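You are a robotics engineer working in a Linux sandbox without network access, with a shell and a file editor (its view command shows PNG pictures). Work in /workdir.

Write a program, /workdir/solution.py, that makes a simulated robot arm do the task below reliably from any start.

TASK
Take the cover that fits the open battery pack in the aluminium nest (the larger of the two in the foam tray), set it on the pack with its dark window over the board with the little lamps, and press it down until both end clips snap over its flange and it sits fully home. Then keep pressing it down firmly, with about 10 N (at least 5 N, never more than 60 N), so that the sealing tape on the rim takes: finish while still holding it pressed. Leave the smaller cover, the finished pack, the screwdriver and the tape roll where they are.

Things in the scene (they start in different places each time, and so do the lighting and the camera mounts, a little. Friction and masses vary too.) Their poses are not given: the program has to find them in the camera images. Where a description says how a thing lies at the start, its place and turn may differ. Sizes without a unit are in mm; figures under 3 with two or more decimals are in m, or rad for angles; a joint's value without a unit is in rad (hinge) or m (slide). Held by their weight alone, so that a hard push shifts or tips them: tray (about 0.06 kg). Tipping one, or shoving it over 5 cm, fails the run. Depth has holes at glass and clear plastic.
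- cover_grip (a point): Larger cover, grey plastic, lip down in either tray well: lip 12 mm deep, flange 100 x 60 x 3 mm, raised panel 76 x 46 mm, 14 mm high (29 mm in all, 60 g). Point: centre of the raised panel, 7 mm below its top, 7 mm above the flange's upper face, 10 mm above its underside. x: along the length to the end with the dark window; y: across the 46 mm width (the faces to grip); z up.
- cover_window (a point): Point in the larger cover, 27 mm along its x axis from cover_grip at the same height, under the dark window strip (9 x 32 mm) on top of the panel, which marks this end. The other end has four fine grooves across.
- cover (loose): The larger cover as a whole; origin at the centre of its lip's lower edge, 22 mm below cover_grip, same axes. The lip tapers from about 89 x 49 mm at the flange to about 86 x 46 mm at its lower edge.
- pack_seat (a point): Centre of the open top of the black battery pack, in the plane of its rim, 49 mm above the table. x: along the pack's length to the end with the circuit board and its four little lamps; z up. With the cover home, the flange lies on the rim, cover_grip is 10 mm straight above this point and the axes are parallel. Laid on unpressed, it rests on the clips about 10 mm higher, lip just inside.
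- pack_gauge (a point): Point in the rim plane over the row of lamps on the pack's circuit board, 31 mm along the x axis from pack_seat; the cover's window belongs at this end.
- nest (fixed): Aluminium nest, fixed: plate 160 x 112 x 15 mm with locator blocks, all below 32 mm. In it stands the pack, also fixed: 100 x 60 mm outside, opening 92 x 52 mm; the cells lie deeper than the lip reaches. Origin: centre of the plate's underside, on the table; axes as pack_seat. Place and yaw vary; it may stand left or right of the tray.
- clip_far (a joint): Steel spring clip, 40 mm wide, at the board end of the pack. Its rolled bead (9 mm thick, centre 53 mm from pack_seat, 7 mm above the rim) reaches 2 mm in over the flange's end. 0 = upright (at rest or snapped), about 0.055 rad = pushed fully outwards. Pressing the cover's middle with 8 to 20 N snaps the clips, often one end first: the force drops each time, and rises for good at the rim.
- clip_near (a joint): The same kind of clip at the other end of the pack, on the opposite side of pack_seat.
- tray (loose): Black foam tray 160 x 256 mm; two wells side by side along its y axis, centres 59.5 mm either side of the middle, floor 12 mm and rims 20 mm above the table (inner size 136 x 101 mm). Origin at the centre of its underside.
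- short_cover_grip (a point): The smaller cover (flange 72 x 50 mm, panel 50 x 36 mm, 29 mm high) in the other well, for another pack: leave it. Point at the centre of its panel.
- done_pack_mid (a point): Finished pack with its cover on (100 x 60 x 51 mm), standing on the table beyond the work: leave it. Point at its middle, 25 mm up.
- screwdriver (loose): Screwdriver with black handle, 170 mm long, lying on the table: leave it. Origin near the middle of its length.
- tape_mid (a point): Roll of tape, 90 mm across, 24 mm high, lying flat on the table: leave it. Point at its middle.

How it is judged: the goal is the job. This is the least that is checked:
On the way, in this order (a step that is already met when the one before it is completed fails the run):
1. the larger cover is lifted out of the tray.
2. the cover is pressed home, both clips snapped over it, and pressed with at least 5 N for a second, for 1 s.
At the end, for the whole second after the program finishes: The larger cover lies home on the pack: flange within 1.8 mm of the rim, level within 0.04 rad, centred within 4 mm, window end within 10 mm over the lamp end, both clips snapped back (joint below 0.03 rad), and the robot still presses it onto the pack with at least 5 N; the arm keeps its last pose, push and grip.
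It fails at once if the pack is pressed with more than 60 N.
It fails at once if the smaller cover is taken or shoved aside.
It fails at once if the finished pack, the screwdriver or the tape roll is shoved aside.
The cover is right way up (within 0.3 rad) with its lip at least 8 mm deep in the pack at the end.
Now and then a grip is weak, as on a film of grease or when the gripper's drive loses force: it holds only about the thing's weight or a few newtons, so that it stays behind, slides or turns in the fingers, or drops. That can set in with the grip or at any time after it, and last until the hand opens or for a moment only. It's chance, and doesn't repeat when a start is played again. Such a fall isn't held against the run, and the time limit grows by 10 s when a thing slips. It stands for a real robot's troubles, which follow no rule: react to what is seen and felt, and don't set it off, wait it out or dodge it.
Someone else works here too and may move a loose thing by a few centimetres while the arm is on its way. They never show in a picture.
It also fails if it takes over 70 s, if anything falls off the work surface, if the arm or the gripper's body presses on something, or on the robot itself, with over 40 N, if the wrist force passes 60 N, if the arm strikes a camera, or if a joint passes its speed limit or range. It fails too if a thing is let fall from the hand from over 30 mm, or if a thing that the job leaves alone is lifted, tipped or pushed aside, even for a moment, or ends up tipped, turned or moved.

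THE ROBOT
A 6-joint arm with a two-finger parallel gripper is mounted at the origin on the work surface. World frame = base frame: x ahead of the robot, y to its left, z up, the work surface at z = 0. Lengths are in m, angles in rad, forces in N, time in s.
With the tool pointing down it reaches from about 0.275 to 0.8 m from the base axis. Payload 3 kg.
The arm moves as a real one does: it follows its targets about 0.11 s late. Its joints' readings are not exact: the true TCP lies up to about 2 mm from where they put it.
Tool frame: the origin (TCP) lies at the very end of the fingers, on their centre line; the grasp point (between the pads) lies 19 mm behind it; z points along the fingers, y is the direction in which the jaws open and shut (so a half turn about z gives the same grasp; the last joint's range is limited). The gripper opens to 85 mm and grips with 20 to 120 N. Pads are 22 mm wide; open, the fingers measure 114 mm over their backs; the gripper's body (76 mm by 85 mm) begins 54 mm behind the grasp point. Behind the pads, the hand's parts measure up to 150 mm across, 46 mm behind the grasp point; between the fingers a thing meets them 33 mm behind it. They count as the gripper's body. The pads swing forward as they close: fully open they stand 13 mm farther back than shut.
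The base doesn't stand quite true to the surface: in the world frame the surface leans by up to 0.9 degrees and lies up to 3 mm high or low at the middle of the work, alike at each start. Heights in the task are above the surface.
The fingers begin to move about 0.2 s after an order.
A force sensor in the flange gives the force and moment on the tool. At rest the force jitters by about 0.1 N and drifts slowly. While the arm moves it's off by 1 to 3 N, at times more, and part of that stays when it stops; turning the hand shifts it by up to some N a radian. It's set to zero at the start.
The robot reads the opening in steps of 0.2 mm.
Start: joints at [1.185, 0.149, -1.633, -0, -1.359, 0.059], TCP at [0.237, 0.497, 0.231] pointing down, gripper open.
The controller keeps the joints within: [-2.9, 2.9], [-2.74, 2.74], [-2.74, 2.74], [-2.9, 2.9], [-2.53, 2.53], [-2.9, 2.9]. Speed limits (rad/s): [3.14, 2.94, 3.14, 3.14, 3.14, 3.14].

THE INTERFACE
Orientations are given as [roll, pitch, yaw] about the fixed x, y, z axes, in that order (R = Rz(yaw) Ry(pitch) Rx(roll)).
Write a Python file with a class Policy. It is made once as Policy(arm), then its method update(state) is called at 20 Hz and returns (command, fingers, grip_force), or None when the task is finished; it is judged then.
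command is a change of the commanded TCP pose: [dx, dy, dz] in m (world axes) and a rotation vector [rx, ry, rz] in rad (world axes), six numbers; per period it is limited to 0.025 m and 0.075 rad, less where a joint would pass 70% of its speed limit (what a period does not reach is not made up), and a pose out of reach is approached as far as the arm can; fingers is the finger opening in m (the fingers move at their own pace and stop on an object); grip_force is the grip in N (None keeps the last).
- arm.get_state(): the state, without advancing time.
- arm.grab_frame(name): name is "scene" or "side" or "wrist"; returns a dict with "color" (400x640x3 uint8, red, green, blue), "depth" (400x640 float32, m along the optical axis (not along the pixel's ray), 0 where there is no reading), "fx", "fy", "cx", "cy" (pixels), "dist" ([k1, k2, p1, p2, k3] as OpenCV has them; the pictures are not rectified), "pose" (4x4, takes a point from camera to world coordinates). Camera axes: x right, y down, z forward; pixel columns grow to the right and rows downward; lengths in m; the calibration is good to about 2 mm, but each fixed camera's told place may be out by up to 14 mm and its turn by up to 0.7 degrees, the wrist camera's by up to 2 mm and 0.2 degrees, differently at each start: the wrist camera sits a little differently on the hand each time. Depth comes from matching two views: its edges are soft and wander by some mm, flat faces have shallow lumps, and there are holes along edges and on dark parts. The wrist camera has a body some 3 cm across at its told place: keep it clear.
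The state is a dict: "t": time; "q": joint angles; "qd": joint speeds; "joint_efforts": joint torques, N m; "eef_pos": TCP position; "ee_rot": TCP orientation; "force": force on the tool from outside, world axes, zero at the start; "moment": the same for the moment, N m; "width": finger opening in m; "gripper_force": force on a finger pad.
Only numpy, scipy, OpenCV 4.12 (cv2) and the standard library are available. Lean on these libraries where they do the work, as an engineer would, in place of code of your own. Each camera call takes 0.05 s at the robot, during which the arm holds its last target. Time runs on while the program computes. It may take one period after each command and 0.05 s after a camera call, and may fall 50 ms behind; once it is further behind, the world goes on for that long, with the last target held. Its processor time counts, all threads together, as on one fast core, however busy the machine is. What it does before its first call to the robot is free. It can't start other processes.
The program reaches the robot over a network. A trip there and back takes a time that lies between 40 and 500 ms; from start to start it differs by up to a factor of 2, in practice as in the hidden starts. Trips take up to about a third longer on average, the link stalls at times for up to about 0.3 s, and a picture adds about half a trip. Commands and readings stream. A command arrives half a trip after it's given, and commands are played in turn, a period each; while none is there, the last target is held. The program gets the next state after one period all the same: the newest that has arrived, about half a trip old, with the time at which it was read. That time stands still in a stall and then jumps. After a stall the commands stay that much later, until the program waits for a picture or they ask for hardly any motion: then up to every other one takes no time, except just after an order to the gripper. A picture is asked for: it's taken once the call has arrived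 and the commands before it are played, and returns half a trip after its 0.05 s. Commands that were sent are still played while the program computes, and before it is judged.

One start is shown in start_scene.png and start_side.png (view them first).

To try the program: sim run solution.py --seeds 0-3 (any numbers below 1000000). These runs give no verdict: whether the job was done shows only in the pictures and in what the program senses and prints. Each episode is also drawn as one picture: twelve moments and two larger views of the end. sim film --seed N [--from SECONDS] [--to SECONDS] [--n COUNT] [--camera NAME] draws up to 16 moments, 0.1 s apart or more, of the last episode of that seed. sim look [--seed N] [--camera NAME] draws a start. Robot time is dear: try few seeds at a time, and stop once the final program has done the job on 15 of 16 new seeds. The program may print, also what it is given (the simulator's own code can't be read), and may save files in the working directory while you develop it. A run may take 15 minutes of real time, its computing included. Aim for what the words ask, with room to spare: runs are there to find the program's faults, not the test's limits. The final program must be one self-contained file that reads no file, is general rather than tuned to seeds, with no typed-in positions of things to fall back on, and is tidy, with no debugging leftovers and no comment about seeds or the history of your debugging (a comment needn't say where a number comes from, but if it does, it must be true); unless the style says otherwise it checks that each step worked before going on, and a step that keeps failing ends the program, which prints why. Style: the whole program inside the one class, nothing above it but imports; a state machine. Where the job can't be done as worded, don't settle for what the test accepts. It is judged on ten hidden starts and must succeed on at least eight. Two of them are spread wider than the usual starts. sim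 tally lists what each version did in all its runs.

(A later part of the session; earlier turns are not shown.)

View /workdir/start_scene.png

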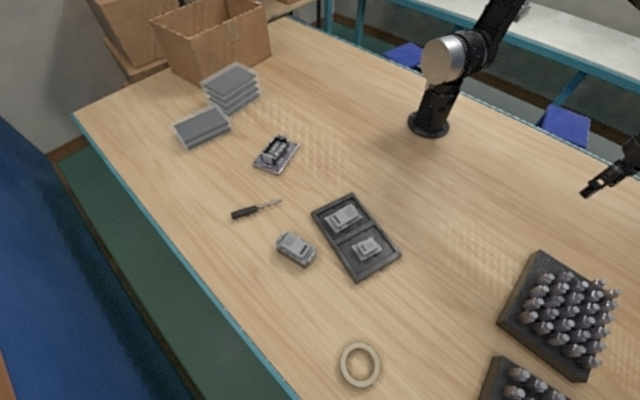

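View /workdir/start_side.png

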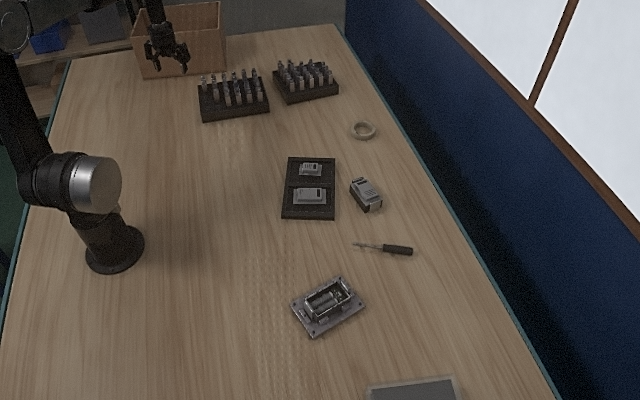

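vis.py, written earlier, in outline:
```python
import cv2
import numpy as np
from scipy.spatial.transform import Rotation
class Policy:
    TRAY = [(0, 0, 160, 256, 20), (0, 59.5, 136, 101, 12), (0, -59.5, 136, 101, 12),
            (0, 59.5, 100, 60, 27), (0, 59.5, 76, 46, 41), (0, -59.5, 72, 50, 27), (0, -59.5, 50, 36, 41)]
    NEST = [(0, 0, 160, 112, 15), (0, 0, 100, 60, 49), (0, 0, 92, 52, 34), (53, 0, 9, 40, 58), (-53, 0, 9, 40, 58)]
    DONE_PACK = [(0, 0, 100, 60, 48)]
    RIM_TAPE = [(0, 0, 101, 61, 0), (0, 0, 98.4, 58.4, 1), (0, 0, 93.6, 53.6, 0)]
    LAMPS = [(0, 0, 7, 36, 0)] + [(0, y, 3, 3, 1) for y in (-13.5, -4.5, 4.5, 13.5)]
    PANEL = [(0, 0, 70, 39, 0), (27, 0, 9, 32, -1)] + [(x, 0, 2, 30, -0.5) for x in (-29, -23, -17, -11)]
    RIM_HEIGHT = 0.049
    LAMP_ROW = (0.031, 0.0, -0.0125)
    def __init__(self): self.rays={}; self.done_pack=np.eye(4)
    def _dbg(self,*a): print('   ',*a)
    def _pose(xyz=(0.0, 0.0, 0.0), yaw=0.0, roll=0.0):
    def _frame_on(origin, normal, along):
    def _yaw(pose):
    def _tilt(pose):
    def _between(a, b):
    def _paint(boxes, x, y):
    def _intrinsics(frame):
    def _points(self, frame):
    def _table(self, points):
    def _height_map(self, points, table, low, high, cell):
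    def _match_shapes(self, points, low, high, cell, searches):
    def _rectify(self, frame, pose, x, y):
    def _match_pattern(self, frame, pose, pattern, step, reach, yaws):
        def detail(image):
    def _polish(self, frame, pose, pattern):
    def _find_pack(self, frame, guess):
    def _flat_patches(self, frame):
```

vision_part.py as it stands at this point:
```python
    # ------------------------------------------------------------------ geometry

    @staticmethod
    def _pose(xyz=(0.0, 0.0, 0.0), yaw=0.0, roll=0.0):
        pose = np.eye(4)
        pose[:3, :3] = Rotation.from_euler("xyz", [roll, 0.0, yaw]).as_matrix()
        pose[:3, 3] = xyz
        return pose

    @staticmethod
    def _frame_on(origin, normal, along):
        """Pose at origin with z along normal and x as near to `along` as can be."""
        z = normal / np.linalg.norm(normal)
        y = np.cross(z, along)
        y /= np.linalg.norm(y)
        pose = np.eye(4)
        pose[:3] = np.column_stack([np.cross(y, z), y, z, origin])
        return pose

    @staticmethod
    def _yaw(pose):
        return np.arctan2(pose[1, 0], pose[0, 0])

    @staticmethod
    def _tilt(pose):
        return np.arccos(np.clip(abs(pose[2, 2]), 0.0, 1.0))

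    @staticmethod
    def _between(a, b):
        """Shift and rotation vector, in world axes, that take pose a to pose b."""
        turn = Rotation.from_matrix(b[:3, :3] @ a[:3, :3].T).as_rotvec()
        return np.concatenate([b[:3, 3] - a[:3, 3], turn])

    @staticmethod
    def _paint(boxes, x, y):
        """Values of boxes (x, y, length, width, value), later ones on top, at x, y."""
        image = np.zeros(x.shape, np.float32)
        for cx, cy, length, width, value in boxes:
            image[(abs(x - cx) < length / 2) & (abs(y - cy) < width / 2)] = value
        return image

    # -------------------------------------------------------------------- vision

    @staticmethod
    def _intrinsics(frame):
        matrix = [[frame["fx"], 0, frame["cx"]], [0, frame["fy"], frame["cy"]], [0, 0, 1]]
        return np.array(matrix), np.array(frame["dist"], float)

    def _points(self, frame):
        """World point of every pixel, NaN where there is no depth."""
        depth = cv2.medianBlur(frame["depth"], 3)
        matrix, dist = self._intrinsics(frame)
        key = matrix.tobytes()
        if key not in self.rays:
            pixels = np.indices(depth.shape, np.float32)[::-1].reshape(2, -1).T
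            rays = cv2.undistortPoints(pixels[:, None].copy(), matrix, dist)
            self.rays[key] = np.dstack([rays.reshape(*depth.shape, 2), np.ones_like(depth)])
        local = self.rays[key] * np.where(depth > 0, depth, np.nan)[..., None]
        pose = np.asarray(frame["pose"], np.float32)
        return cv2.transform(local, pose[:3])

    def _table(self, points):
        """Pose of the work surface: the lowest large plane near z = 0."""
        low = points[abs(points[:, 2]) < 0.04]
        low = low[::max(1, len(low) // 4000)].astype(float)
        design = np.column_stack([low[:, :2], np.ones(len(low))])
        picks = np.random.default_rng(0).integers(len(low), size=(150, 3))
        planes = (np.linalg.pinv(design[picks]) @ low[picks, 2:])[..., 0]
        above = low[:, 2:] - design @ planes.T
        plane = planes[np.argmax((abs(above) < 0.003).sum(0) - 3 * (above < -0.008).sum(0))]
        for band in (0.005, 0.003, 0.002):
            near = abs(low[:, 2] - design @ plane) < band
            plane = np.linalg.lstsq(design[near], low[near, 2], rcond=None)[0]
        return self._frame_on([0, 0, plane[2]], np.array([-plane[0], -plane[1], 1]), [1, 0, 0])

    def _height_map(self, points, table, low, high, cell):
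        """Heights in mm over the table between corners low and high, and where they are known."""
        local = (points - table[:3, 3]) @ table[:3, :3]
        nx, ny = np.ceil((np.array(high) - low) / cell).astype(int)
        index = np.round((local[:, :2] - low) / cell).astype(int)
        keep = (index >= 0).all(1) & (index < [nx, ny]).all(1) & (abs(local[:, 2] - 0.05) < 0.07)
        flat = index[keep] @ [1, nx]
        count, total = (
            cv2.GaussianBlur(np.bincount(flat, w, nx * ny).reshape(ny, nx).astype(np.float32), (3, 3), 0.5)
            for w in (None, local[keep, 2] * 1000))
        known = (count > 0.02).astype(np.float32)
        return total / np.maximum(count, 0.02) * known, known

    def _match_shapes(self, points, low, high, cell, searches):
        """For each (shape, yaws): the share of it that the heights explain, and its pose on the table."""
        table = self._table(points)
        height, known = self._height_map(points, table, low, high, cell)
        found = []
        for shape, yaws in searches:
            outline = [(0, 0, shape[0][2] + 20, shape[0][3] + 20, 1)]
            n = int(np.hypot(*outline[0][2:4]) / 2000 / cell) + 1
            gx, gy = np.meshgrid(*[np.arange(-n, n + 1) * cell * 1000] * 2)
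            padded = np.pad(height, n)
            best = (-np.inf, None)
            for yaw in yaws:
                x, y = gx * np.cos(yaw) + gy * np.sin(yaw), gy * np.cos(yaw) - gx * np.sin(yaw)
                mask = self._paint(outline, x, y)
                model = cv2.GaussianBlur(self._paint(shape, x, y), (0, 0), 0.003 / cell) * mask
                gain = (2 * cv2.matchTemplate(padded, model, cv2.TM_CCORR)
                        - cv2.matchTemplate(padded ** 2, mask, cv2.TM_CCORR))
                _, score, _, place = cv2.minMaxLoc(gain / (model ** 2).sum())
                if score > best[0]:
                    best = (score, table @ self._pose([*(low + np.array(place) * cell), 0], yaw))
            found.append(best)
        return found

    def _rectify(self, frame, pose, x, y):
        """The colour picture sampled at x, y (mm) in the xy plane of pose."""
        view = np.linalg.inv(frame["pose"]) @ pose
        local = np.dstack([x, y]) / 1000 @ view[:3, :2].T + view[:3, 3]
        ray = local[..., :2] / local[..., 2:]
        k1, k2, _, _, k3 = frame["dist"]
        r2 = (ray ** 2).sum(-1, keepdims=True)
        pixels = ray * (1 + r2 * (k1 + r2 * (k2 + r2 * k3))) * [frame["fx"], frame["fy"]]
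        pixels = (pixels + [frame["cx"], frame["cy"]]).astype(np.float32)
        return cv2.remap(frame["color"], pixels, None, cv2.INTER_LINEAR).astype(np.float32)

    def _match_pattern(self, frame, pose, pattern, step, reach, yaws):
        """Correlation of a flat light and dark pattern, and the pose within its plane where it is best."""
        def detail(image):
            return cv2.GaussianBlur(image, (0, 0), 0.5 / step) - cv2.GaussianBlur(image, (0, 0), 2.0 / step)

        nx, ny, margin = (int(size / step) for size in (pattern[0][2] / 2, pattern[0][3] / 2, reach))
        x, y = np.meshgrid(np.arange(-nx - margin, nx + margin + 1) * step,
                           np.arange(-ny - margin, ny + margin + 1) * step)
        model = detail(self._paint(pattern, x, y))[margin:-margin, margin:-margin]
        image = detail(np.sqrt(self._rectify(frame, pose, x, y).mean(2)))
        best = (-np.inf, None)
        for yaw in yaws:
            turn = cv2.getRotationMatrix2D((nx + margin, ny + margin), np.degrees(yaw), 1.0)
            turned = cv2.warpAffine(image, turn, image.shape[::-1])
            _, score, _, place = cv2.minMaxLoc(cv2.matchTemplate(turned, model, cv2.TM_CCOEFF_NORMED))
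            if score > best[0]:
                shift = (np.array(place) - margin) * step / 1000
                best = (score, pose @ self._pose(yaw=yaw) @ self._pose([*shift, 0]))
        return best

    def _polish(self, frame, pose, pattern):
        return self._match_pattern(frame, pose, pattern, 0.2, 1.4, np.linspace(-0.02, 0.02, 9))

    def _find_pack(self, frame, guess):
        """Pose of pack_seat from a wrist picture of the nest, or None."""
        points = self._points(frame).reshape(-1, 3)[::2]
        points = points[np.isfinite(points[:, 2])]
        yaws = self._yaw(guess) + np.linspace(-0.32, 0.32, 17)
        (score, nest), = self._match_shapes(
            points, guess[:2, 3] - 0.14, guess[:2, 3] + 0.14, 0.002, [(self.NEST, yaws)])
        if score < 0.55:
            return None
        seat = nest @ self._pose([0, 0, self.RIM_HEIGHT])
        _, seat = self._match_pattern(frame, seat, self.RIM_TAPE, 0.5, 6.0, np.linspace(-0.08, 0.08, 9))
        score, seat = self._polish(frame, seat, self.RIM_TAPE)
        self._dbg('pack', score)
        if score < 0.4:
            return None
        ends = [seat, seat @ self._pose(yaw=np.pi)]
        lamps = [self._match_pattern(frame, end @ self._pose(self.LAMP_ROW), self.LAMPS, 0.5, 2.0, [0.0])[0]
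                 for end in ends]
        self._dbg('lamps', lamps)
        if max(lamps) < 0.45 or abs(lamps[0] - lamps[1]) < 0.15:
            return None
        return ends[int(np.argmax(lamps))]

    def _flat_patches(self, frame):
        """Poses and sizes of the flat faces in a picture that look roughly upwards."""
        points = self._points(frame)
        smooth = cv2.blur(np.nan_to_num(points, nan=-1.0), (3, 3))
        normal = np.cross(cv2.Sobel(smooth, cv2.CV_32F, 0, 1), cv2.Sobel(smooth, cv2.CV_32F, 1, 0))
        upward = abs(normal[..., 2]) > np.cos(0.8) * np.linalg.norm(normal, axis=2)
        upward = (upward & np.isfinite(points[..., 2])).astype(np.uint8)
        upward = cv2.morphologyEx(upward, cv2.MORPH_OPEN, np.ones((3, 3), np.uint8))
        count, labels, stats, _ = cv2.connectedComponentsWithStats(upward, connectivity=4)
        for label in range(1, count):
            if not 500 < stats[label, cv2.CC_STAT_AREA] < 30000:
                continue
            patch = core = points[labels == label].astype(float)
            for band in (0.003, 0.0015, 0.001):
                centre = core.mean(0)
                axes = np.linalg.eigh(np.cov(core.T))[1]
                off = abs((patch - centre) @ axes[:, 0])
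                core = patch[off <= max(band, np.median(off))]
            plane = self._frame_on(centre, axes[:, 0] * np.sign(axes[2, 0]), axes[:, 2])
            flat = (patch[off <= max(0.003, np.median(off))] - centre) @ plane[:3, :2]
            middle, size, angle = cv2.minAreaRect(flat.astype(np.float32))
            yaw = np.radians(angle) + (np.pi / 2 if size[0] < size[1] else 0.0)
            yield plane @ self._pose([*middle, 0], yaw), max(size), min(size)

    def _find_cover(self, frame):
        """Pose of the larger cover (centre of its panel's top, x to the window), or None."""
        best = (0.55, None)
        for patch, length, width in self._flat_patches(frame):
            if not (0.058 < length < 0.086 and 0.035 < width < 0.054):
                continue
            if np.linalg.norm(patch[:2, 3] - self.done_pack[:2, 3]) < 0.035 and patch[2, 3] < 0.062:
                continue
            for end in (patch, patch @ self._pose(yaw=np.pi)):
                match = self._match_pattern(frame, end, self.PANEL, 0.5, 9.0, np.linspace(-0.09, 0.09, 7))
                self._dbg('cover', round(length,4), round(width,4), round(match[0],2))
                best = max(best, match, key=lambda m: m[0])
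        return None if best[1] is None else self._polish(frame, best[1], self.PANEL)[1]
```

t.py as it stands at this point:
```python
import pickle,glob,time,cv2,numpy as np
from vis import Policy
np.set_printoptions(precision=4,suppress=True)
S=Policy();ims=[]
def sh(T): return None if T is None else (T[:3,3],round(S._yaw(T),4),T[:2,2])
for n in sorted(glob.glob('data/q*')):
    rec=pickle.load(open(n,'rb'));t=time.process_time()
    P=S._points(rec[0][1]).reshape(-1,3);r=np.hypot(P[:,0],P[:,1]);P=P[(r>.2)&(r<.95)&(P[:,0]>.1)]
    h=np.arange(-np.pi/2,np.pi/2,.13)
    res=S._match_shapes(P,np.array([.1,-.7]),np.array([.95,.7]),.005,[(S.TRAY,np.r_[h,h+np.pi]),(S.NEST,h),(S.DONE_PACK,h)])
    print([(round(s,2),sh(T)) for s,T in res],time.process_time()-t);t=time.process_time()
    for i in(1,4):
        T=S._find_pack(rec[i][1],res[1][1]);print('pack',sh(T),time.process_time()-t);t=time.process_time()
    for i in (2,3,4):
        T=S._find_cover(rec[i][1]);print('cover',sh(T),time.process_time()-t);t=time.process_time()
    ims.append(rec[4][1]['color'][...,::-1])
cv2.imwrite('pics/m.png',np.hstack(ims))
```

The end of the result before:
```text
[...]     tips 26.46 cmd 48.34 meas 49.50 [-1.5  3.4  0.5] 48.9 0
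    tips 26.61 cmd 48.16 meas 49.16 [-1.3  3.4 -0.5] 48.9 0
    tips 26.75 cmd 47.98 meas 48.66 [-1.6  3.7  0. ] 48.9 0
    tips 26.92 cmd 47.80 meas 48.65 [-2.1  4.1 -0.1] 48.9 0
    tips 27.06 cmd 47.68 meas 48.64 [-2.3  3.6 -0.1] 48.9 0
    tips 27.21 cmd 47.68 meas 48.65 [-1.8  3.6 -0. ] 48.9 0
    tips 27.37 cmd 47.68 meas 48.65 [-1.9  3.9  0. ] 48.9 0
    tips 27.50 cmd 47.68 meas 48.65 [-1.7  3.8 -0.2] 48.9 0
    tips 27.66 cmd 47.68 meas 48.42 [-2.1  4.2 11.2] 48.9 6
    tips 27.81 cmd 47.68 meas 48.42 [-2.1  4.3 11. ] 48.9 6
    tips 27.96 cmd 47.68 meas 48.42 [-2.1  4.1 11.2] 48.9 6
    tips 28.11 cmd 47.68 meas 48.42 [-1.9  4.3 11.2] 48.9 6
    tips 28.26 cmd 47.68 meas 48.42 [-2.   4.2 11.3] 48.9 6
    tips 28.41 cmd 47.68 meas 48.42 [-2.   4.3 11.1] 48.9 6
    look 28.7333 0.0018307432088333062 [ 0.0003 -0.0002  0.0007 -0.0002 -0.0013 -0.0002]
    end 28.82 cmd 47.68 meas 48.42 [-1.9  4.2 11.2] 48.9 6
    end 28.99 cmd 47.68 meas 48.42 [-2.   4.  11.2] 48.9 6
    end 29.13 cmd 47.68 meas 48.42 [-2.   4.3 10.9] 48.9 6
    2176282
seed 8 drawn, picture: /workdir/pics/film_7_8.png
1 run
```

```bash
cd /workdir; cat > t2.py <<'E'
import pickle,cv2,numpy as np
from vis import Policy
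S=Policy();rows=[]
for i in (3,4,5,6):
    n,f,st=pickle.load(open(f'data/f{i}.pkl','rb'))
    print(i,[(round(a,3),round(b,3)) for _,a,b in S._flat_patches(f)]);S._find_cover(f)
    P=S._points(f);sm=cv2.blur(np.nan_to_num(P,nan=-1.),(3,3));N=np.cross(cv2.Sobel(sm,5,0,1),cv2.Sobel(sm,5,1,0));a=np.arccos(np.clip(abs(N[...,2])/(1e-12+np.linalg.norm(N,axis=2)),0,1))
    h=cv2.applyColorMap(np.clip((np.nan_to_num(P[...,2])-st['eef_pos'][2]+.03)/.06*255,0,255).astype('u1'),cv2.COLORMAP_TURBO);h[f['depth']==0]=0
    rows.append(np.hstack([f['color'][:,120:520,::-1],h[:,120:520],cv2.applyColorMap((a/1.571*255).astype('u1'),cv2.COLORMAP_TURBO)[:,120:520]]))
cv2.imwrite('pics/m.png',np.vstack(rows))
E
python3 t2.py
```

View /workdir/pics/m.png

```text
3 [(0.208, 0.095), (0.099, 0.095), (0.15, 0.049), (0.02, 0.014), (0.017, 0.007)]
4 [(0.023, 0.01), (0.101, 0.088), (0.127, 0.1), (0.059, 0.041), (0.076, 0.045), (0.095, 0.051), (0.017, 0.013), (0.015, 0.014), (0.097, 0.015), (0.046, 0.021)]
    cover 0.0592 0.0411 0.19
    cover 0.0592 0.0411 0.24
    cover 0.0759 0.0449 0.92
    cover 0.0759 0.0449 0.47
5 [(0.109, 0.102), (0.034, 0.005), (0.057, 0.042), (0.076, 0.045), (0.016, 0.014), (0.016, 0.013), (0.089, 0.015), (0.046, 0.02)]
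    cover 0.0762 0.0452 0.87
    cover 0.0762 0.0452 0.51
6 [(0.11, 0.099), (0.14, 0.058), (0.035, 0.006), (0.058, 0.042), (0.076, 0.045), (0.016, 0.015), (0.016, 0.012), (0.223, 0.023)]
    cover 0.0762 0.0446 0.5
    cover 0.0762 0.0446 0.83
```

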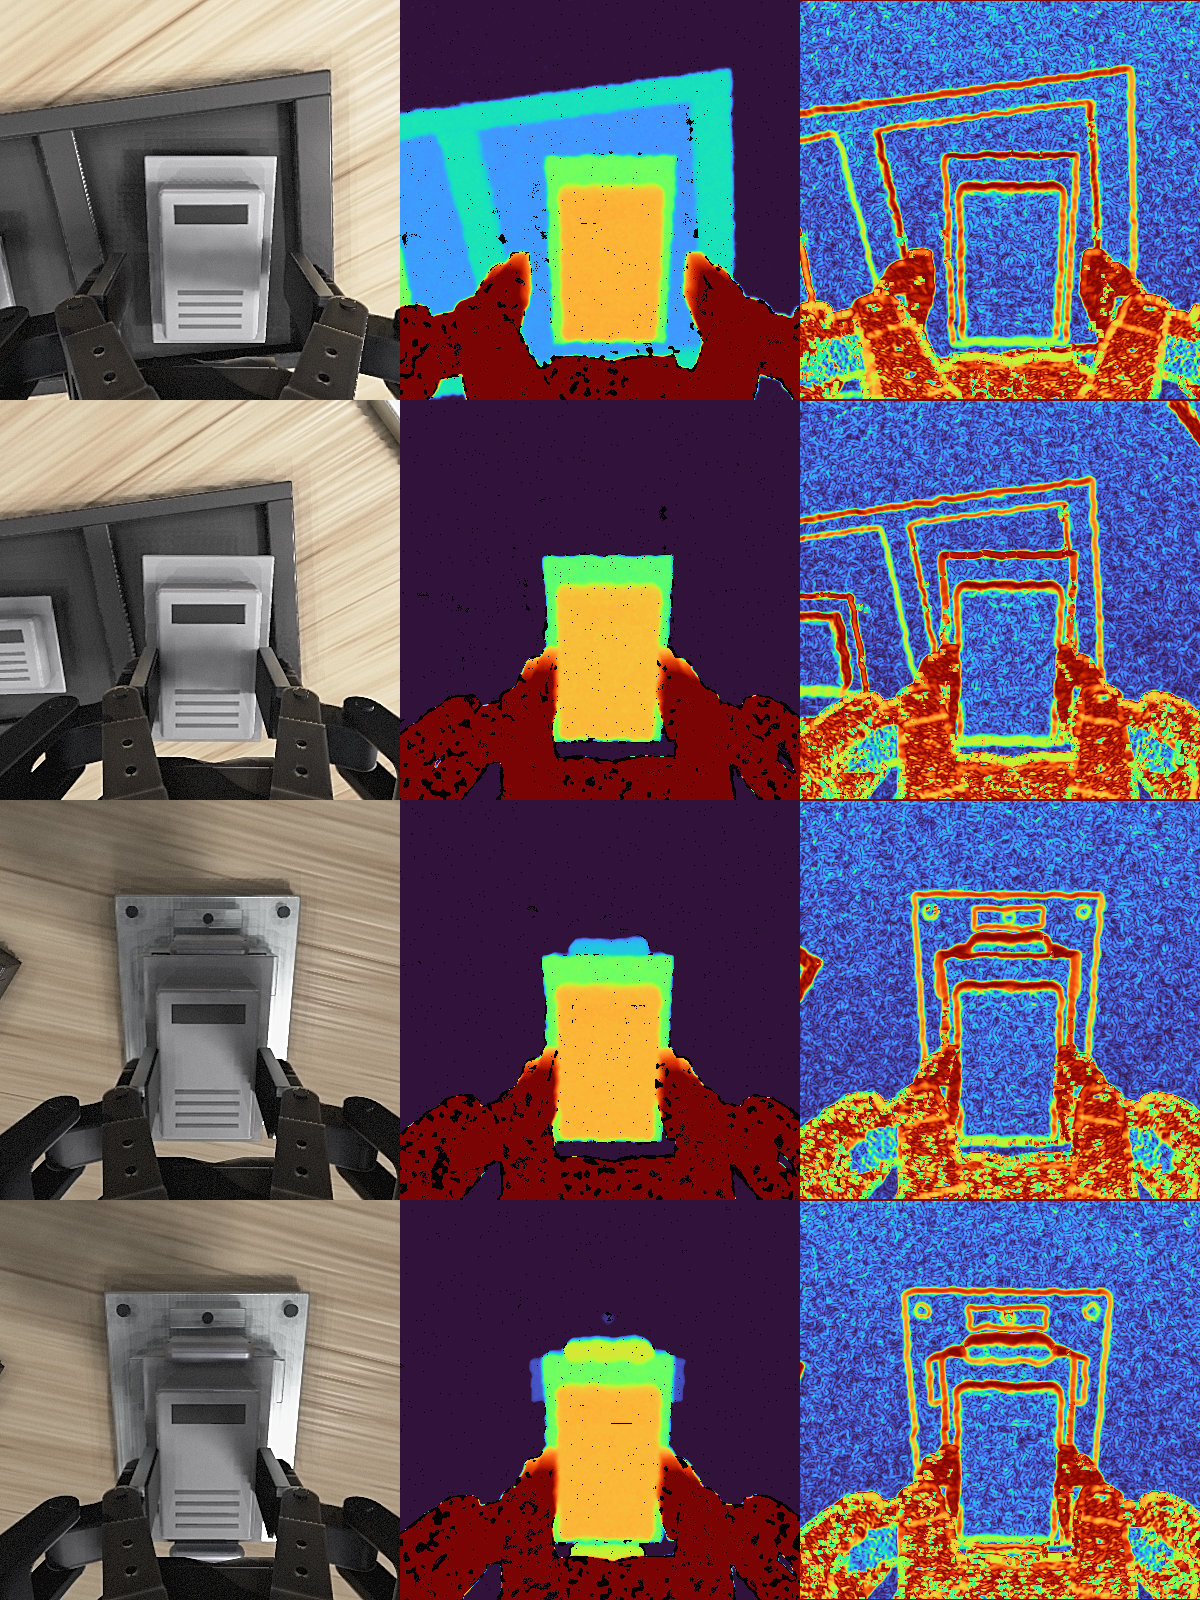

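```bash
cd /workdir; cat > main_part.py <<'E'
import cv2
import numpy as np
from scipy.spatial.transform import Rotation


class Policy:
    """Takes the larger cover from the tray, snaps it onto the open pack and holds it pressed.

    A state machine: each state is a generator that yields the TCP pose to command for one
    period and returns the next state.

        survey -> locate_pack -> locate_cover -> grasp -> lift -> carry -> align -> press -> hold

    A cover that is lost is looked for again; one that sits badly in the fingers is put back and
    gripped afresh. Poses are 4x4 matrices. The cover's pose is that of the middle of its panel's
    top, the pack's that of pack_seat.
    """

    # Shapes seen from above, as boxes (x, y, length, width, height over the table) in mm.
    TRAY = [(0, 0, 160, 256, 20), (0, 59.5, 136, 101, 12), (0, -59.5, 136, 101, 12),
            (0, 59.5, 100, 60, 27), (0, 59.5, 76, 46, 41),
            (0, -59.5, 72, 50, 27), (0, -59.5, 50, 36, 41)]
    NEST = [(0, 0, 160, 112, 15), (0, 0, 100, 60, 49), (0, 0, 92, 52, 34),
            (53, 0, 9, 40, 58), (-53, 0, 9, 40, 58)]
    DONE_PACK = [(0, 0, 100, 60, 48)]

    # Flat patterns, as boxes (x, y, length, width, brightness) in mm; the first is the area compared.
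    RIM_TAPE = [(0, 0, 101, 61, 0), (0, 0, 98.4, 58.4, 1), (0, 0, 93.6, 53.6, 0)]
    LAMPS = [(0, 0, 7, 36, 0)] + [(0, y, 3, 3, 1) for y in (-13.5, -4.5, 4.5, 13.5)]
    PANEL = [(0, 0, 70, 39, 0), (27, 0, 9, 32, -1)] + [(x, 0, 2, 30, -0.5) for x in (-29, -23, -17, -11)]

    # Lengths in m.
    COVER_IN_TRAY = (0.0, 0.0595, 0.041)
    LAMP_ROW = (0.031, 0.0, -0.0125)    # from pack_seat
    RIM_HEIGHT = 0.049
    DONE_PACK_HEIGHT = 0.051
    PANEL_OVER_RIM = 0.017              # with the cover home
    HOVER = 0.015                       # over home: the lip is just clear of the rim
    CARRY = 0.035                       # over home: the lip clears the clips and everything else
    GRIP_DEPTH = 0.014                  # TCP under the panel's top: the fingertips end just over the flange
    OPEN, SHUT = 0.062, 0.025

    # Forces in N.
    CLOSING_GRIP = 20.0                 # the pads push down as they close, the more the harder they grip
    FIRM_GRIP = 50.0
    SNAP_LIMIT = 30.0
    SEAL_FORCE = 11.0                   # on the sensor, which also feels the cover's weight go

    PERIOD = 0.05
    WRIST_RANGE = 2.65
    TRIES = {"survey": 2, "locate_pack": 5, "locate_cover": 12, "grasp": 12, "lift": 5,
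             "put_back": 3, "carry": 5, "align": 6, "press": 5, "hold": 5}

    def __init__(self, arm):
        self.arm = arm
        self.state = None
        self.target = None              # commanded TCP pose
        self.fingers, self.grip = self.OPEN, self.CLOSING_GRIP
        self.rays = {}                  # pixel rays of each camera
        self.entries = dict.fromkeys(self.TRIES, 0)
        self.trouble = ""               # what last went wrong
        self.nest = self.seat = self.done_pack = None
        self.cover = None               # where the cover was last seen or lost
        self.picked_from = None         # where it lay when it was gripped
        self.in_hand = None             # its pose in the tool frame
        self.flip = None                # 0 or pi: the tool's x axis along or against the cover's
        self.misses = 0                 # looks in a row that did not show the cover
        self.tare = np.zeros(3)
        self.machine = self._run()

    def update(self, state):
        self.state = state
        if self.target is None:
            self.target = self._tool()
        target = next(self.machine, None)
        if target is None:
            return None
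        command = self._between(self.target, target)
        self.target = target
        return command, self.fingers, self.grip

    def _run(self):
        name = "survey"
        while name not in ("done", "failed"):
            self.entries[name] += 1
            if self.entries[name] > self.TRIES[name]:
                self.trouble = f"{name} was tried {self.TRIES[name]} times; last trouble: {self.trouble}"
                name = "failed"
            else:
                self._dbg("->", name)
                name = yield from getattr(self, "_" + name)()
        if name == "done":
            print(f"{self.state['t']:.1f} s: the cover is home and pressed with {self._push():.1f} N")
        else:
            print(f"{self.state['t']:.1f} s: giving up: {self.trouble}")

    def _report(self, trouble, next_state):
        self.trouble = trouble
        print(f"{self.state['t']:.1f} s: {trouble}")
        return next_state

    # -------------------------------------------------------------------- states

    def _survey(self):
        """Find the tray, the nest and the finished pack roughly, with a fixed camera."""
        yield self.target
        camera = ("scene", "side")[self.entries["survey"] - 1]
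        points = self._points(self.arm.grab_frame(camera)).reshape(-1, 3)
        radius = np.hypot(points[:, 0], points[:, 1])
        points = points[(radius > 0.2) & (radius < 1.0) & (points[:, 0] > 0.1)]
        half = np.linspace(-np.pi / 2, np.pi / 2, 24, endpoint=False)
        searches = [(self.TRAY, np.concatenate([half, half + np.pi])), (self.NEST, half), (self.DONE_PACK, half)]
        scores, poses = zip(*self._match_shapes(points, np.array([0.1, -0.75]), (1.0, 0.75), 0.005, searches))
        self._dbg("survey", np.round(scores, 2), [p[:2, 3].round(3) for p in poses])
        tray, self.nest, self.done_pack = poses
        if min(scores[:2]) < 0.7:
            return self._report(f"the {camera} camera does not show both tray and nest", "survey")
        self.cover = tray @ self._pose(self.COVER_IN_TRAY)
        return "locate_pack"

    def _locate_pack(self):
        """Measure the pack with the hand turned as it will be for placing, so that the wrist
        camera's mounting error is the same for the pack and for the cover in the hand."""
        if self.seat is None:
            view = self._outward(self.nest)
        else:
            view = self.seat @ self._pose([0, 0, -self.RIM_HEIGHT], self.flip)
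        back = 0.035 - 0.008 * (self.entries["locate_pack"] - 1)
        yield from self._travel(view @ self._pose([-back, 0, 0.12], roll=np.pi))
        frame = yield from self._look()
        nest, seat = self._find_pack(frame, view)
        if nest is not None:
            self.nest = nest
        if seat is None:
            return self._report("the pack's rim and lamps are not made out", "locate_pack")
        self.seat = seat
        self.flip = 0.0 if seat[:3, 0] @ view[:3, 0] > 0 else np.pi
        self._dbg("seat", seat[:3, 3].round(4), round(self._yaw(seat), 3))
        return "locate_cover"

    def _locate_cover(self):
        """Look for the cover where it is expected, then from higher up and round about."""
        views = [(-0.015, 0, 0.12), (-0.02, 0, 0.22), (-0.09, 0, 0.22), (0, 0.1, 0.22), (0, -0.1, 0.22)]
        if self.misses == len(views):
            return self._report("the larger cover is nowhere to be seen right way up", "failed")
        self.fingers, self.grip = self.OPEN, self.CLOSING_GRIP
        below = self._outward(self._on_table(self.cover))
        yield from self._travel(below @ self._pose(views[self.misses], roll=np.pi))
        cover = self._find_cover((yield from self._look()))
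        if cover is None:
            self.misses += 1
            return self._report("the cover is not in view", "locate_cover")
        self.cover, self.misses = cover, 0
        for flip in (self.flip, np.pi - self.flip):
            turns = [self._wrist_turn(pose @ self._pose(yaw=flip)) for pose in (cover, self.seat)]
            if np.abs(turns).max() < self.WRIST_RANGE:
                same, self.flip = flip == self.flip, flip
                return "grasp" if same else "locate_pack"
        return self._report("the wrist cannot turn the cover from how it lies to the pack", "failed")

    def _grasp(self):
        """Check from just above that the cover is still there, straddle its panel and close."""
        yield from self._travel(self._tool_over(self.cover, 0.008), speed=0.12)
        cover = self._find_cover((yield from self._look()))
        if cover is None:
            return self._report("the cover is no longer under the hand", "locate_cover")
        shift, self.cover = self._between(self.cover, cover), cover
        if np.linalg.norm(shift[:3]) > 0.004 or np.linalg.norm(shift[3:]) > 0.08:
            yield from self._move(self._raised(self.target, 0.015), 0.1)
            return self._report("the cover has moved", "grasp")

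        self.tare = np.array(self.state["force"])
        clear = yield from self._move(
            self._tool_over(cover, -self.GRIP_DEPTH), 0.025, lambda: self._push() < 8)
        yield from self._settle()
        if not clear or self._push() > 8:
            yield from self._move(self._tool_over(cover, 0.03), 0.1)
            return self._report("the fingers met something beside the cover", "locate_cover")

        self.tare = np.array(self.state["force"])
        self.fingers = self.SHUT
        yield from self._wait(2.5, lambda: self.state["width"] < 0.049)
        yield from self._wait(0.15)
        if not self._holding():
            yield from self._let_go()
            return self._report("the fingers did not close on the panel", "locate_cover")
        self.picked_from = cover
        self.in_hand = np.linalg.inv(self._tool_over(cover, -self.GRIP_DEPTH)) @ cover
        return "press" if self._in_opening(cover) else "lift"

    def _lift(self):
        """Raise the cover to carrying height and see that it came along as it was gripped."""
        gripped = self.in_hand
        yield from self._move(self._raised(self.target, 0.012), 0.04)
        self.grip = self.FIRM_GRIP
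        rise = max(self.CARRY - self._over_home(self.target @ gripped), 0.015)
        yield from self._move(self._raised(self.target, rise), 0.08, self._holding)
        seen = yield from self._look_in_hand()
        if not self._holding():
            return self._report("the cover slipped out while it was lifted", "locate_cover")
        slip = self._between(gripped, self.in_hand)
        self._dbg("slip", slip.round(4), self.state["gripper_force"])
        if not seen or np.linalg.norm(slip[:3]) > 0.004 or np.linalg.norm(slip[3:]) > 0.12:
            return self._report("the cover has slid in the fingers", "put_back")
        if self.state["gripper_force"] < self.CLOSING_GRIP / 2:
            return self._report("the grip is weak", "put_back")
        return "carry"

    def _put_back(self):
        """Set the cover down where it was taken from and let go, to grip it afresh."""
        down = self.picked_from @ np.linalg.inv(self.in_hand)
        if self._tilt(down) > 0.5:
            down = self._tool_over(self.picked_from, 0.015)
        rise = max(self.target[2, 3] - down[2, 3], 0.01)
        if (yield from self._move(self._raised(down, rise), 0.2, self._holding)):
            self.cover = self.picked_from
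            self.tare = np.array(self.state["force"])
            yield from self._move(self._raised(down, 0.003), 0.05, lambda: self._holding() and self._push() < 6)
        else:
            self.cover = self._tool() @ self.in_hand
        yield from self._settle()
        yield from self._let_go()
        return "locate_cover"

    def _carry(self):
        if not (yield from self._move(self._tool_for(self.CARRY), 0.2, self._holding)):
            self.cover = self._tool() @ self.in_hand
            return self._report("the cover was dropped on the way", "locate_cover")
        return "align"

    def _align(self):
        """Bring the lip just over the opening, going by how the cover is seen to sit in the hand."""
        for _ in range(4):
            seen = yield from self._look_in_hand()
            if not self._holding():
                self.cover = self._tool() @ self.in_hand
                return self._report("the cover was dropped over the pack", "locate_cover")
            hover = self._tool_for(self.HOVER)
            if not seen or self._tilt(hover) > 0.5:
                yield from self._move(self._raised(self.target, 0.03), 0.08)
                return self._report("the cover has turned too far in the fingers", "put_back")
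            error = self._between(self.target, hover)
            self._dbg("align", error.round(4))
            if np.linalg.norm(error[:2]) < 0.001 and abs(error[2]) < 0.006 and np.linalg.norm(error[3:]) < 0.02:
                self.tare = np.array(self.state["force"])
                return "press"
            if np.linalg.norm(error[:2]) > 0.002 or np.linalg.norm(error[3:]) > 0.04:
                yield from self._move(self._raised(hover, max(-error[2], 0.004)), 0.05)
            yield from self._move(hover, 0.04, self._holding)
        return self._report("the cover keeps shifting in the fingers", "align")

    def _press(self):
        """Push the cover down past the clips.

        The force is set by how far the target is ahead of the hand. Bounding that lead bounds
        the force however late the readings are.
        """
        home = self._tool_for(0.0)
        height = start = self._over_home(self.target @ self.in_hand)
        offset = self._between(self._raised(home, start), self.target)
        deadline = self.state["t"] + 12.0
        while height > 0.0:
            if not self._holding():
                self.cover = self._tool() @ self.in_hand
                yield from self._let_go()
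                return self._report("the cover left the fingers on the pack", "locate_cover")
            reached = self._over_home(self._tool() @ self.in_hand)
            if self._push() > self.SNAP_LIMIT or self.state["t"] > deadline:
                if reached < 0.003:
                    break
                yield from self._let_go()
                self.cover = self.seat
                return self._report(f"the cover is stuck {reached * 1000:.0f} mm over home", "locate_pack")
            lead = 0.0024 + max(self._push(), 0.0) / 25000
            height = max(min(height, reached - lead), height - 0.006 * self.PERIOD, 0.0)
            yield self._shifted(self._raised(home, height), offset * (height / start) ** 2)
        return "hold"

    def _hold(self):
        """Bring the force to the sealing force, see that the cover is home, and keep it so."""
        if not (yield from self._regulate(0.8)):
            return self._report("the sealing force does not settle", "hold")
        seen = yield from self._look_in_hand()
        if not seen:
            return self._report("the cover is not made out on the pack", "hold")
        on_pack = np.linalg.inv(self.seat) @ self._tool() @ self.in_hand
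        gap = on_pack[2, 3] - self.PANEL_OVER_RIM
        print(f"{self.state['t']:.1f} s: flange {gap * 1000:.1f} mm over the rim, "
              f"{np.linalg.norm(on_pack[:2, 3]) * 1000:.1f} mm off centre, tilted {self._tilt(on_pack):.3f} rad")
        if gap > 0.0018 or self._tilt(on_pack) > 0.03:
            return self._report("the cover is not home yet", "press")
        if not (yield from self._regulate(0.5)):
            return self._report("the sealing force does not settle", "hold")
        return "done"

    # -------------------------------------------------------- motion and sensing

    def _tool(self):
        pose = self._pose(self.state["eef_pos"])
        pose[:3, :3] = Rotation.from_euler("xyz", self.state["ee_rot"]).as_matrix()
        return pose

    def _push(self):
        """Downward force of the hand since it was last tared."""
        return self.state["force"][2] - self.tare[2]

    def _holding(self):
        return 0.040 < self.state["width"] < 0.052

    def _wait(self, seconds, until=lambda: False):
        for _ in range(round(seconds / self.PERIOD)):
            if until():
                return
            yield self.target

    def _settle(self):
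        """Wait for the readings to show the hand at its target."""
        yield from self._wait(1.5, lambda: np.linalg.norm(self._between(self._tool(), self.target)[:3]) < 0.0012)
        yield from self._wait(0.1)

    def _move(self, goal, speed, all_well=lambda: True, climb=1.0):
        """Move smoothly to goal; stop and return False once all_well() no longer holds.

        With climb over 1 the hand gains height early and loses it late. The hand turns the way
        round that keeps the last joint within its range.
        """
        start = self.target
        swing = self._bearing(goal) - self._bearing(start)
        wrist = self._wrist_turn(goal) - self._wrist_turn(start)
        step = self._between(self._shifted(start, np.array([0, 0, 0, 0, 0, swing + wrist])), goal)
        seconds = max(np.linalg.norm(step[:3]) / speed, np.linalg.norm(step[3:]) / 0.4,
                      abs(swing) / 0.8, abs(wrist) / 1.0, abs(swing + wrist) / 0.8, 0.3)
        periods = int(np.ceil(seconds / self.PERIOD))
        for share in 0.5 - 0.5 * np.cos(np.linspace(0, np.pi, periods + 1)[1:]):
            if not all_well():
                return False
            part = share * step
            part[2] = step[2] * (share ** climb if step[2] < 0 else 1 - (1 - share) ** climb)
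            yield self._shifted(self._shifted(start, np.array([0, 0, 0, 0, 0, share * (swing + wrist)])), part)
        return True

    def _travel(self, goal, speed=0.28):
        """Move the empty hand, staying high."""
        speed = min(speed, 0.05 + np.linalg.norm(goal[:3, 3] - self.target[:3, 3]))
        yield from self._move(goal, speed, climb=2.5)

    def _let_go(self):
        self.fingers, self.grip = self.OPEN, self.CLOSING_GRIP
        yield from self._wait(2.0, lambda: self.state["width"] > self.OPEN - 0.004)
        yield from self._move(self._raised(self.target, 0.03), 0.08)

    def _regulate(self, seconds):
        """Steer the push to the sealing force; True once it has stayed there for the given time."""
        began = steady_since = self.state["t"]
        while self.state["t"] - steady_since < seconds:
            if self.state["t"] - began > 10.0 or not self._holding():
                return False
            error = self._push() - self.SEAL_FORCE
            if abs(error) > 2.0:
                steady_since = self.state["t"]
            rate = -0.0009 if self._push() < 2.0 else np.clip(4.5e-5 * error, -0.0004, 0.0008)
            yield self._raised(self.target, rate * self.PERIOD if abs(error) > 0.7 else 0.0)
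        return True

    def _look(self):
        """A wrist picture with the hand at rest; self.state is then the state that goes with it."""
        for _ in range(3):
            yield from self._wait(0.45)
            frame = self.arm.grab_frame("wrist")
            self.state = self.arm.get_state()
            lag = self._between(self._tool(), self.target)
            self._dbg("look", np.abs(self.state["qd"]).max().round(3), lag.round(4), frame=frame)
            if np.abs(self.state["qd"]).max() < 0.04 and np.linalg.norm(lag[:3]) < 0.005:
                return frame
        self.target = self._tool()      # the arm has not made up part of a move
        return frame

    def _look_in_hand(self):
        """Update the cover's pose in the tool frame; False if it is not seen between the fingers."""
        frame = yield from self._look()
        cover = self._find_cover(frame) if self._holding() else None
        if cover is None or np.linalg.norm(cover[:3, 3] - self.state["eef_pos"]) > 0.04:
            return False
        self.in_hand = np.linalg.inv(self._tool()) @ cover
        return True

    # ---------------------------------------------------------- poses of the job

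    def _tool_over(self, cover, height):
        return cover @ self._pose([0, 0, height], self.flip, np.pi)

    def _tool_for(self, height):
        """Tool pose that holds the cover the given height over home."""
        return self.seat @ self._pose([0, 0, self.PANEL_OVER_RIM + height]) @ np.linalg.inv(self.in_hand)

    def _over_home(self, cover):
        return (cover[:3, 3] - self.seat[:3, 3]) @ self.seat[:3, 2] - self.PANEL_OVER_RIM

    def _in_opening(self, cover):
        """Whether the cover lies on the pack, right way round, with its lip in the opening."""
        offset = np.linalg.inv(self.seat) @ cover
        return (np.linalg.norm(offset[:2, 3]) < 0.0045 and abs(self._yaw(offset)) < 0.09
                and self._over_home(cover) < 0.0118)

    def _raised(self, pose, height):
        return self._pose(height * self.seat[:3, 2]) @ pose

    def _on_table(self, pose):
        """The level pose on the table under the given one."""
        foot = self._raised(pose, -self._over_home(pose) - self.PANEL_OVER_RIM - self.RIM_HEIGHT)
        return self._frame_on(foot[:3, 3], self.seat[:3, 2], pose[:3, 0])

    def _outward(self, pose):
        """The pose or its half turn, whichever points away from the base."""
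        return pose @ self._pose(yaw=np.pi * (abs(self._wrist_turn(pose)) > np.pi / 2))

    def _wrist_turn(self, pose):
        """Angle from the line out of the base to the pose's x axis, which the last joint must supply."""
        return (self._yaw(pose) - self._bearing(pose) + np.pi) % (2 * np.pi) - np.pi

E
python3 - <<'E'
v=open('vision_part.py').read()
v=v.replace('''    @staticmethod
    def _tilt(''','''    @staticmethod
    def _bearing(pose):
        return np.arctan2(pose[1, 3], pose[0, 3])

    @staticmethod
    def _tilt(''')
v=v.replace('''    @staticmethod
    def _paint(''','''    @staticmethod
    def _shifted(pose, step):
        """The pose after a shift and a rotation vector in world axes."""
        moved = pose.copy()
        moved[:3, 3] += step[:3]
        moved[:3, :3] = Rotation.from_rotvec(step[3:]).as_matrix() @ pose[:3, :3]
        return moved

    @staticmethod
    def _paint(''')
v=v.replace('"""Pose of pack_seat from a wrist picture of the nest, or None."""','"""Poses of the nest and of pack_seat from a wrist picture; None for what is not made out."""')
v=v.replace('''        if score < 0.55:
            return None
''','''        self._dbg('nest', score)
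        if score < 0.55:
            return None, None
''').replace('''        if score < 0.4:
            return None
''','''        if score < 0.4:
            return nest, None
''').replace('''< 0.15:
            return None
        return ends[''','''< 0.15:
            return nest, None
        return nest, ends[''')
a=v.index('    def _flat_patches');b=v.index('        count, labels, stats')
v=v[:a]+'''    def _flat_patches(self, frame, steepest):
        """Pose, length and width of each flat face that leans less than `steepest` from level."""
        points = self._points(frame)
        smooth = cv2.blur(np.nan_to_num(points, nan=-1.0), (3, 3))
        normal = np.cross(cv2.Sobel(smooth, cv2.CV_32F, 0, 1), cv2.Sobel(smooth, cv2.CV_32F, 1, 0))
        sight = smooth - np.asarray(frame["pose"], np.float32)[:3, 3]
        size = np.linalg.norm(normal, axis=2)
        # Soft depth edges run along the line of sight; leaving them out parts the faces.
        facing = abs((normal * sight).sum(2)) > np.cos(1.1) * size * np.linalg.norm(sight, axis=2)
        upward = facing & (abs(normal[..., 2]) > np.cos(steepest) * size) & np.isfinite(points[..., 2])
        upward = cv2.morphologyEx(upward.astype(np.uint8), cv2.MORPH_OPEN, np.ones((3, 3), np.uint8))
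'''+v[b:]
a=v.index('    def _find_cover')
v=v[:a]+'''    def _is_done_pack(self, patch):
        """The finished pack wears the same cover; it is told by its place and height."""
        height = self._over_home(patch) + self.PANEL_OVER_RIM + self.RIM_HEIGHT
        near = np.linalg.norm(patch[:2, 3] - self.done_pack[:2, 3]) < 0.07
        return near and abs(height - self.DONE_PACK_HEIGHT) < 0.005

    def _find_cover(self, frame):
        """Pose of the larger cover in a wrist picture, x towards its window, or None."""
        for steepest in (0.55, 0.35, 1.0):
            matches = [
                self._match_pattern(frame, end, self.PANEL, 0.5, 9.0, np.linspace(-0.09, 0.09, 7))
                for patch, length, width in self._flat_patches(frame, steepest)
                if 0.058 < length < 0.086 and 0.035 < width < 0.054 and not self._is_done_pack(patch)
                for end in (patch, patch @ self._pose(yaw=np.pi))]
            score, cover = max(matches, key=lambda match: match[0], default=(0.0, None))
            self._dbg('cover', steepest, round(score, 2))
            if score > 0.62:
                return self._polish(frame, cover, self.PANEL)[1]
        return None
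'''
open('dev.py','w').write(open('main_part.py').read()+v)
E
cat > dbg_tail.py <<'E'

    def _dbg(self, *a, frame=None):
        if frame is not None: self.__dict__.setdefault('frames',[]).append((frame,self.state,self.seat,self.done_pack))
        if a[0]=='->': self.tag=a[1]
        if a[0] not in ('look',) or a[1]>.03: print('  %.2f'%self.state['t'],*a)
_up=Policy.update
def _u(self,st):
    r=_up(self,st)
    L=self.__dict__.setdefault('log',[]);L.append((getattr(self,'tag',''),st,self.target,self.tare))
    if r is None:
        import pickle
        n='%d_%d'%tuple(np.round(self.nest[:2,3]*1000));print('id',n)
        pickle.dump((self.__dict__.get('frames'),L),open(f'data/r{n}.pkl','wb'))
        print('hold',[round(float(l[1]['force'][2]-l[3][2])) for l in L if l[0] in('press','hold')][::5])
    return r
Policy.update=_u
E
cat > mk.sh <<'E'
grep -v 'self._dbg(' dev.py > solution.py
cat dev.py dbg_tail.py > d.py
E
sh mk.sh; cat > t3.py <<'E'
import pickle,glob,time,numpy as np
from d import Policy
S=Policy(None);S.state={'t':0};S.seat=S._pose([.5,0,.0505]);S.done_pack=S._pose([.715,0,0])
F=[pickle.load(open(f'data/f{i}.pkl','rb'))[1] for i in range(2,8)]
for n in sorted(glob.glob('data/q*')): F+=[r[1] for r in pickle.load(open(n,'rb'))[2:]]
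for f in F:
    t=time.process_time();c=S._find_cover(f);print(None if c is None else c[:3,3].round(4),round(time.process_time()-t,2))
E
OMP_NUM_THREADS=1 OPENBLAS_NUM_THREADS=1 python3 t3.py
```

```text
  0.00 cover 0.55 0.94
[0.446  0.0782 0.0424] 0.54
  0.00 cover 0.55 0.91
[0.4465 0.078  0.0425] 0.34
  0.00 cover 0.55 0.92
[0.4468 0.0786 0.1027] 0.46
  0.00 cover 0.55 0.87
[ 0.487  -0.1398  0.0851] 0.35
  0.00 cover 0.55 0.85
[ 0.4862 -0.1404  0.0667] 0.33
  0.00 cover 0.55 0.84
[ 0.4864 -0.1405  0.0667] 0.41
  0.00 cover 0.55 0.91
[0.5455 0.2669 0.0439] 0.94
  0.00 cover 0.55 0.91
[0.5458 0.2668 0.0441] 0.48
  0.00 cover 0.55 0.89
[0.5446 0.2682 0.0439] 0.42
  0.00 cover 0.55 0.91
[ 0.5494 -0.2042  0.0406] 0.45
  0.00 cover 0.55 0.91
[ 0.5495 -0.2043  0.0405] 0.44
  0.00 cover 0.55 0.86
[ 0.5489 -0.2029  0.0406] 0.34
  0.00 cover 0.55 0.93
[ 0.5876 -0.2759  0.0415] 0.45
  0.00 cover 0.55 0.93
[ 0.5876 -0.2761  0.0414] 0.47
  0.00 cover 0.55 0.87
[ 0.5873 -0.2752  0.0414] 0.32
```

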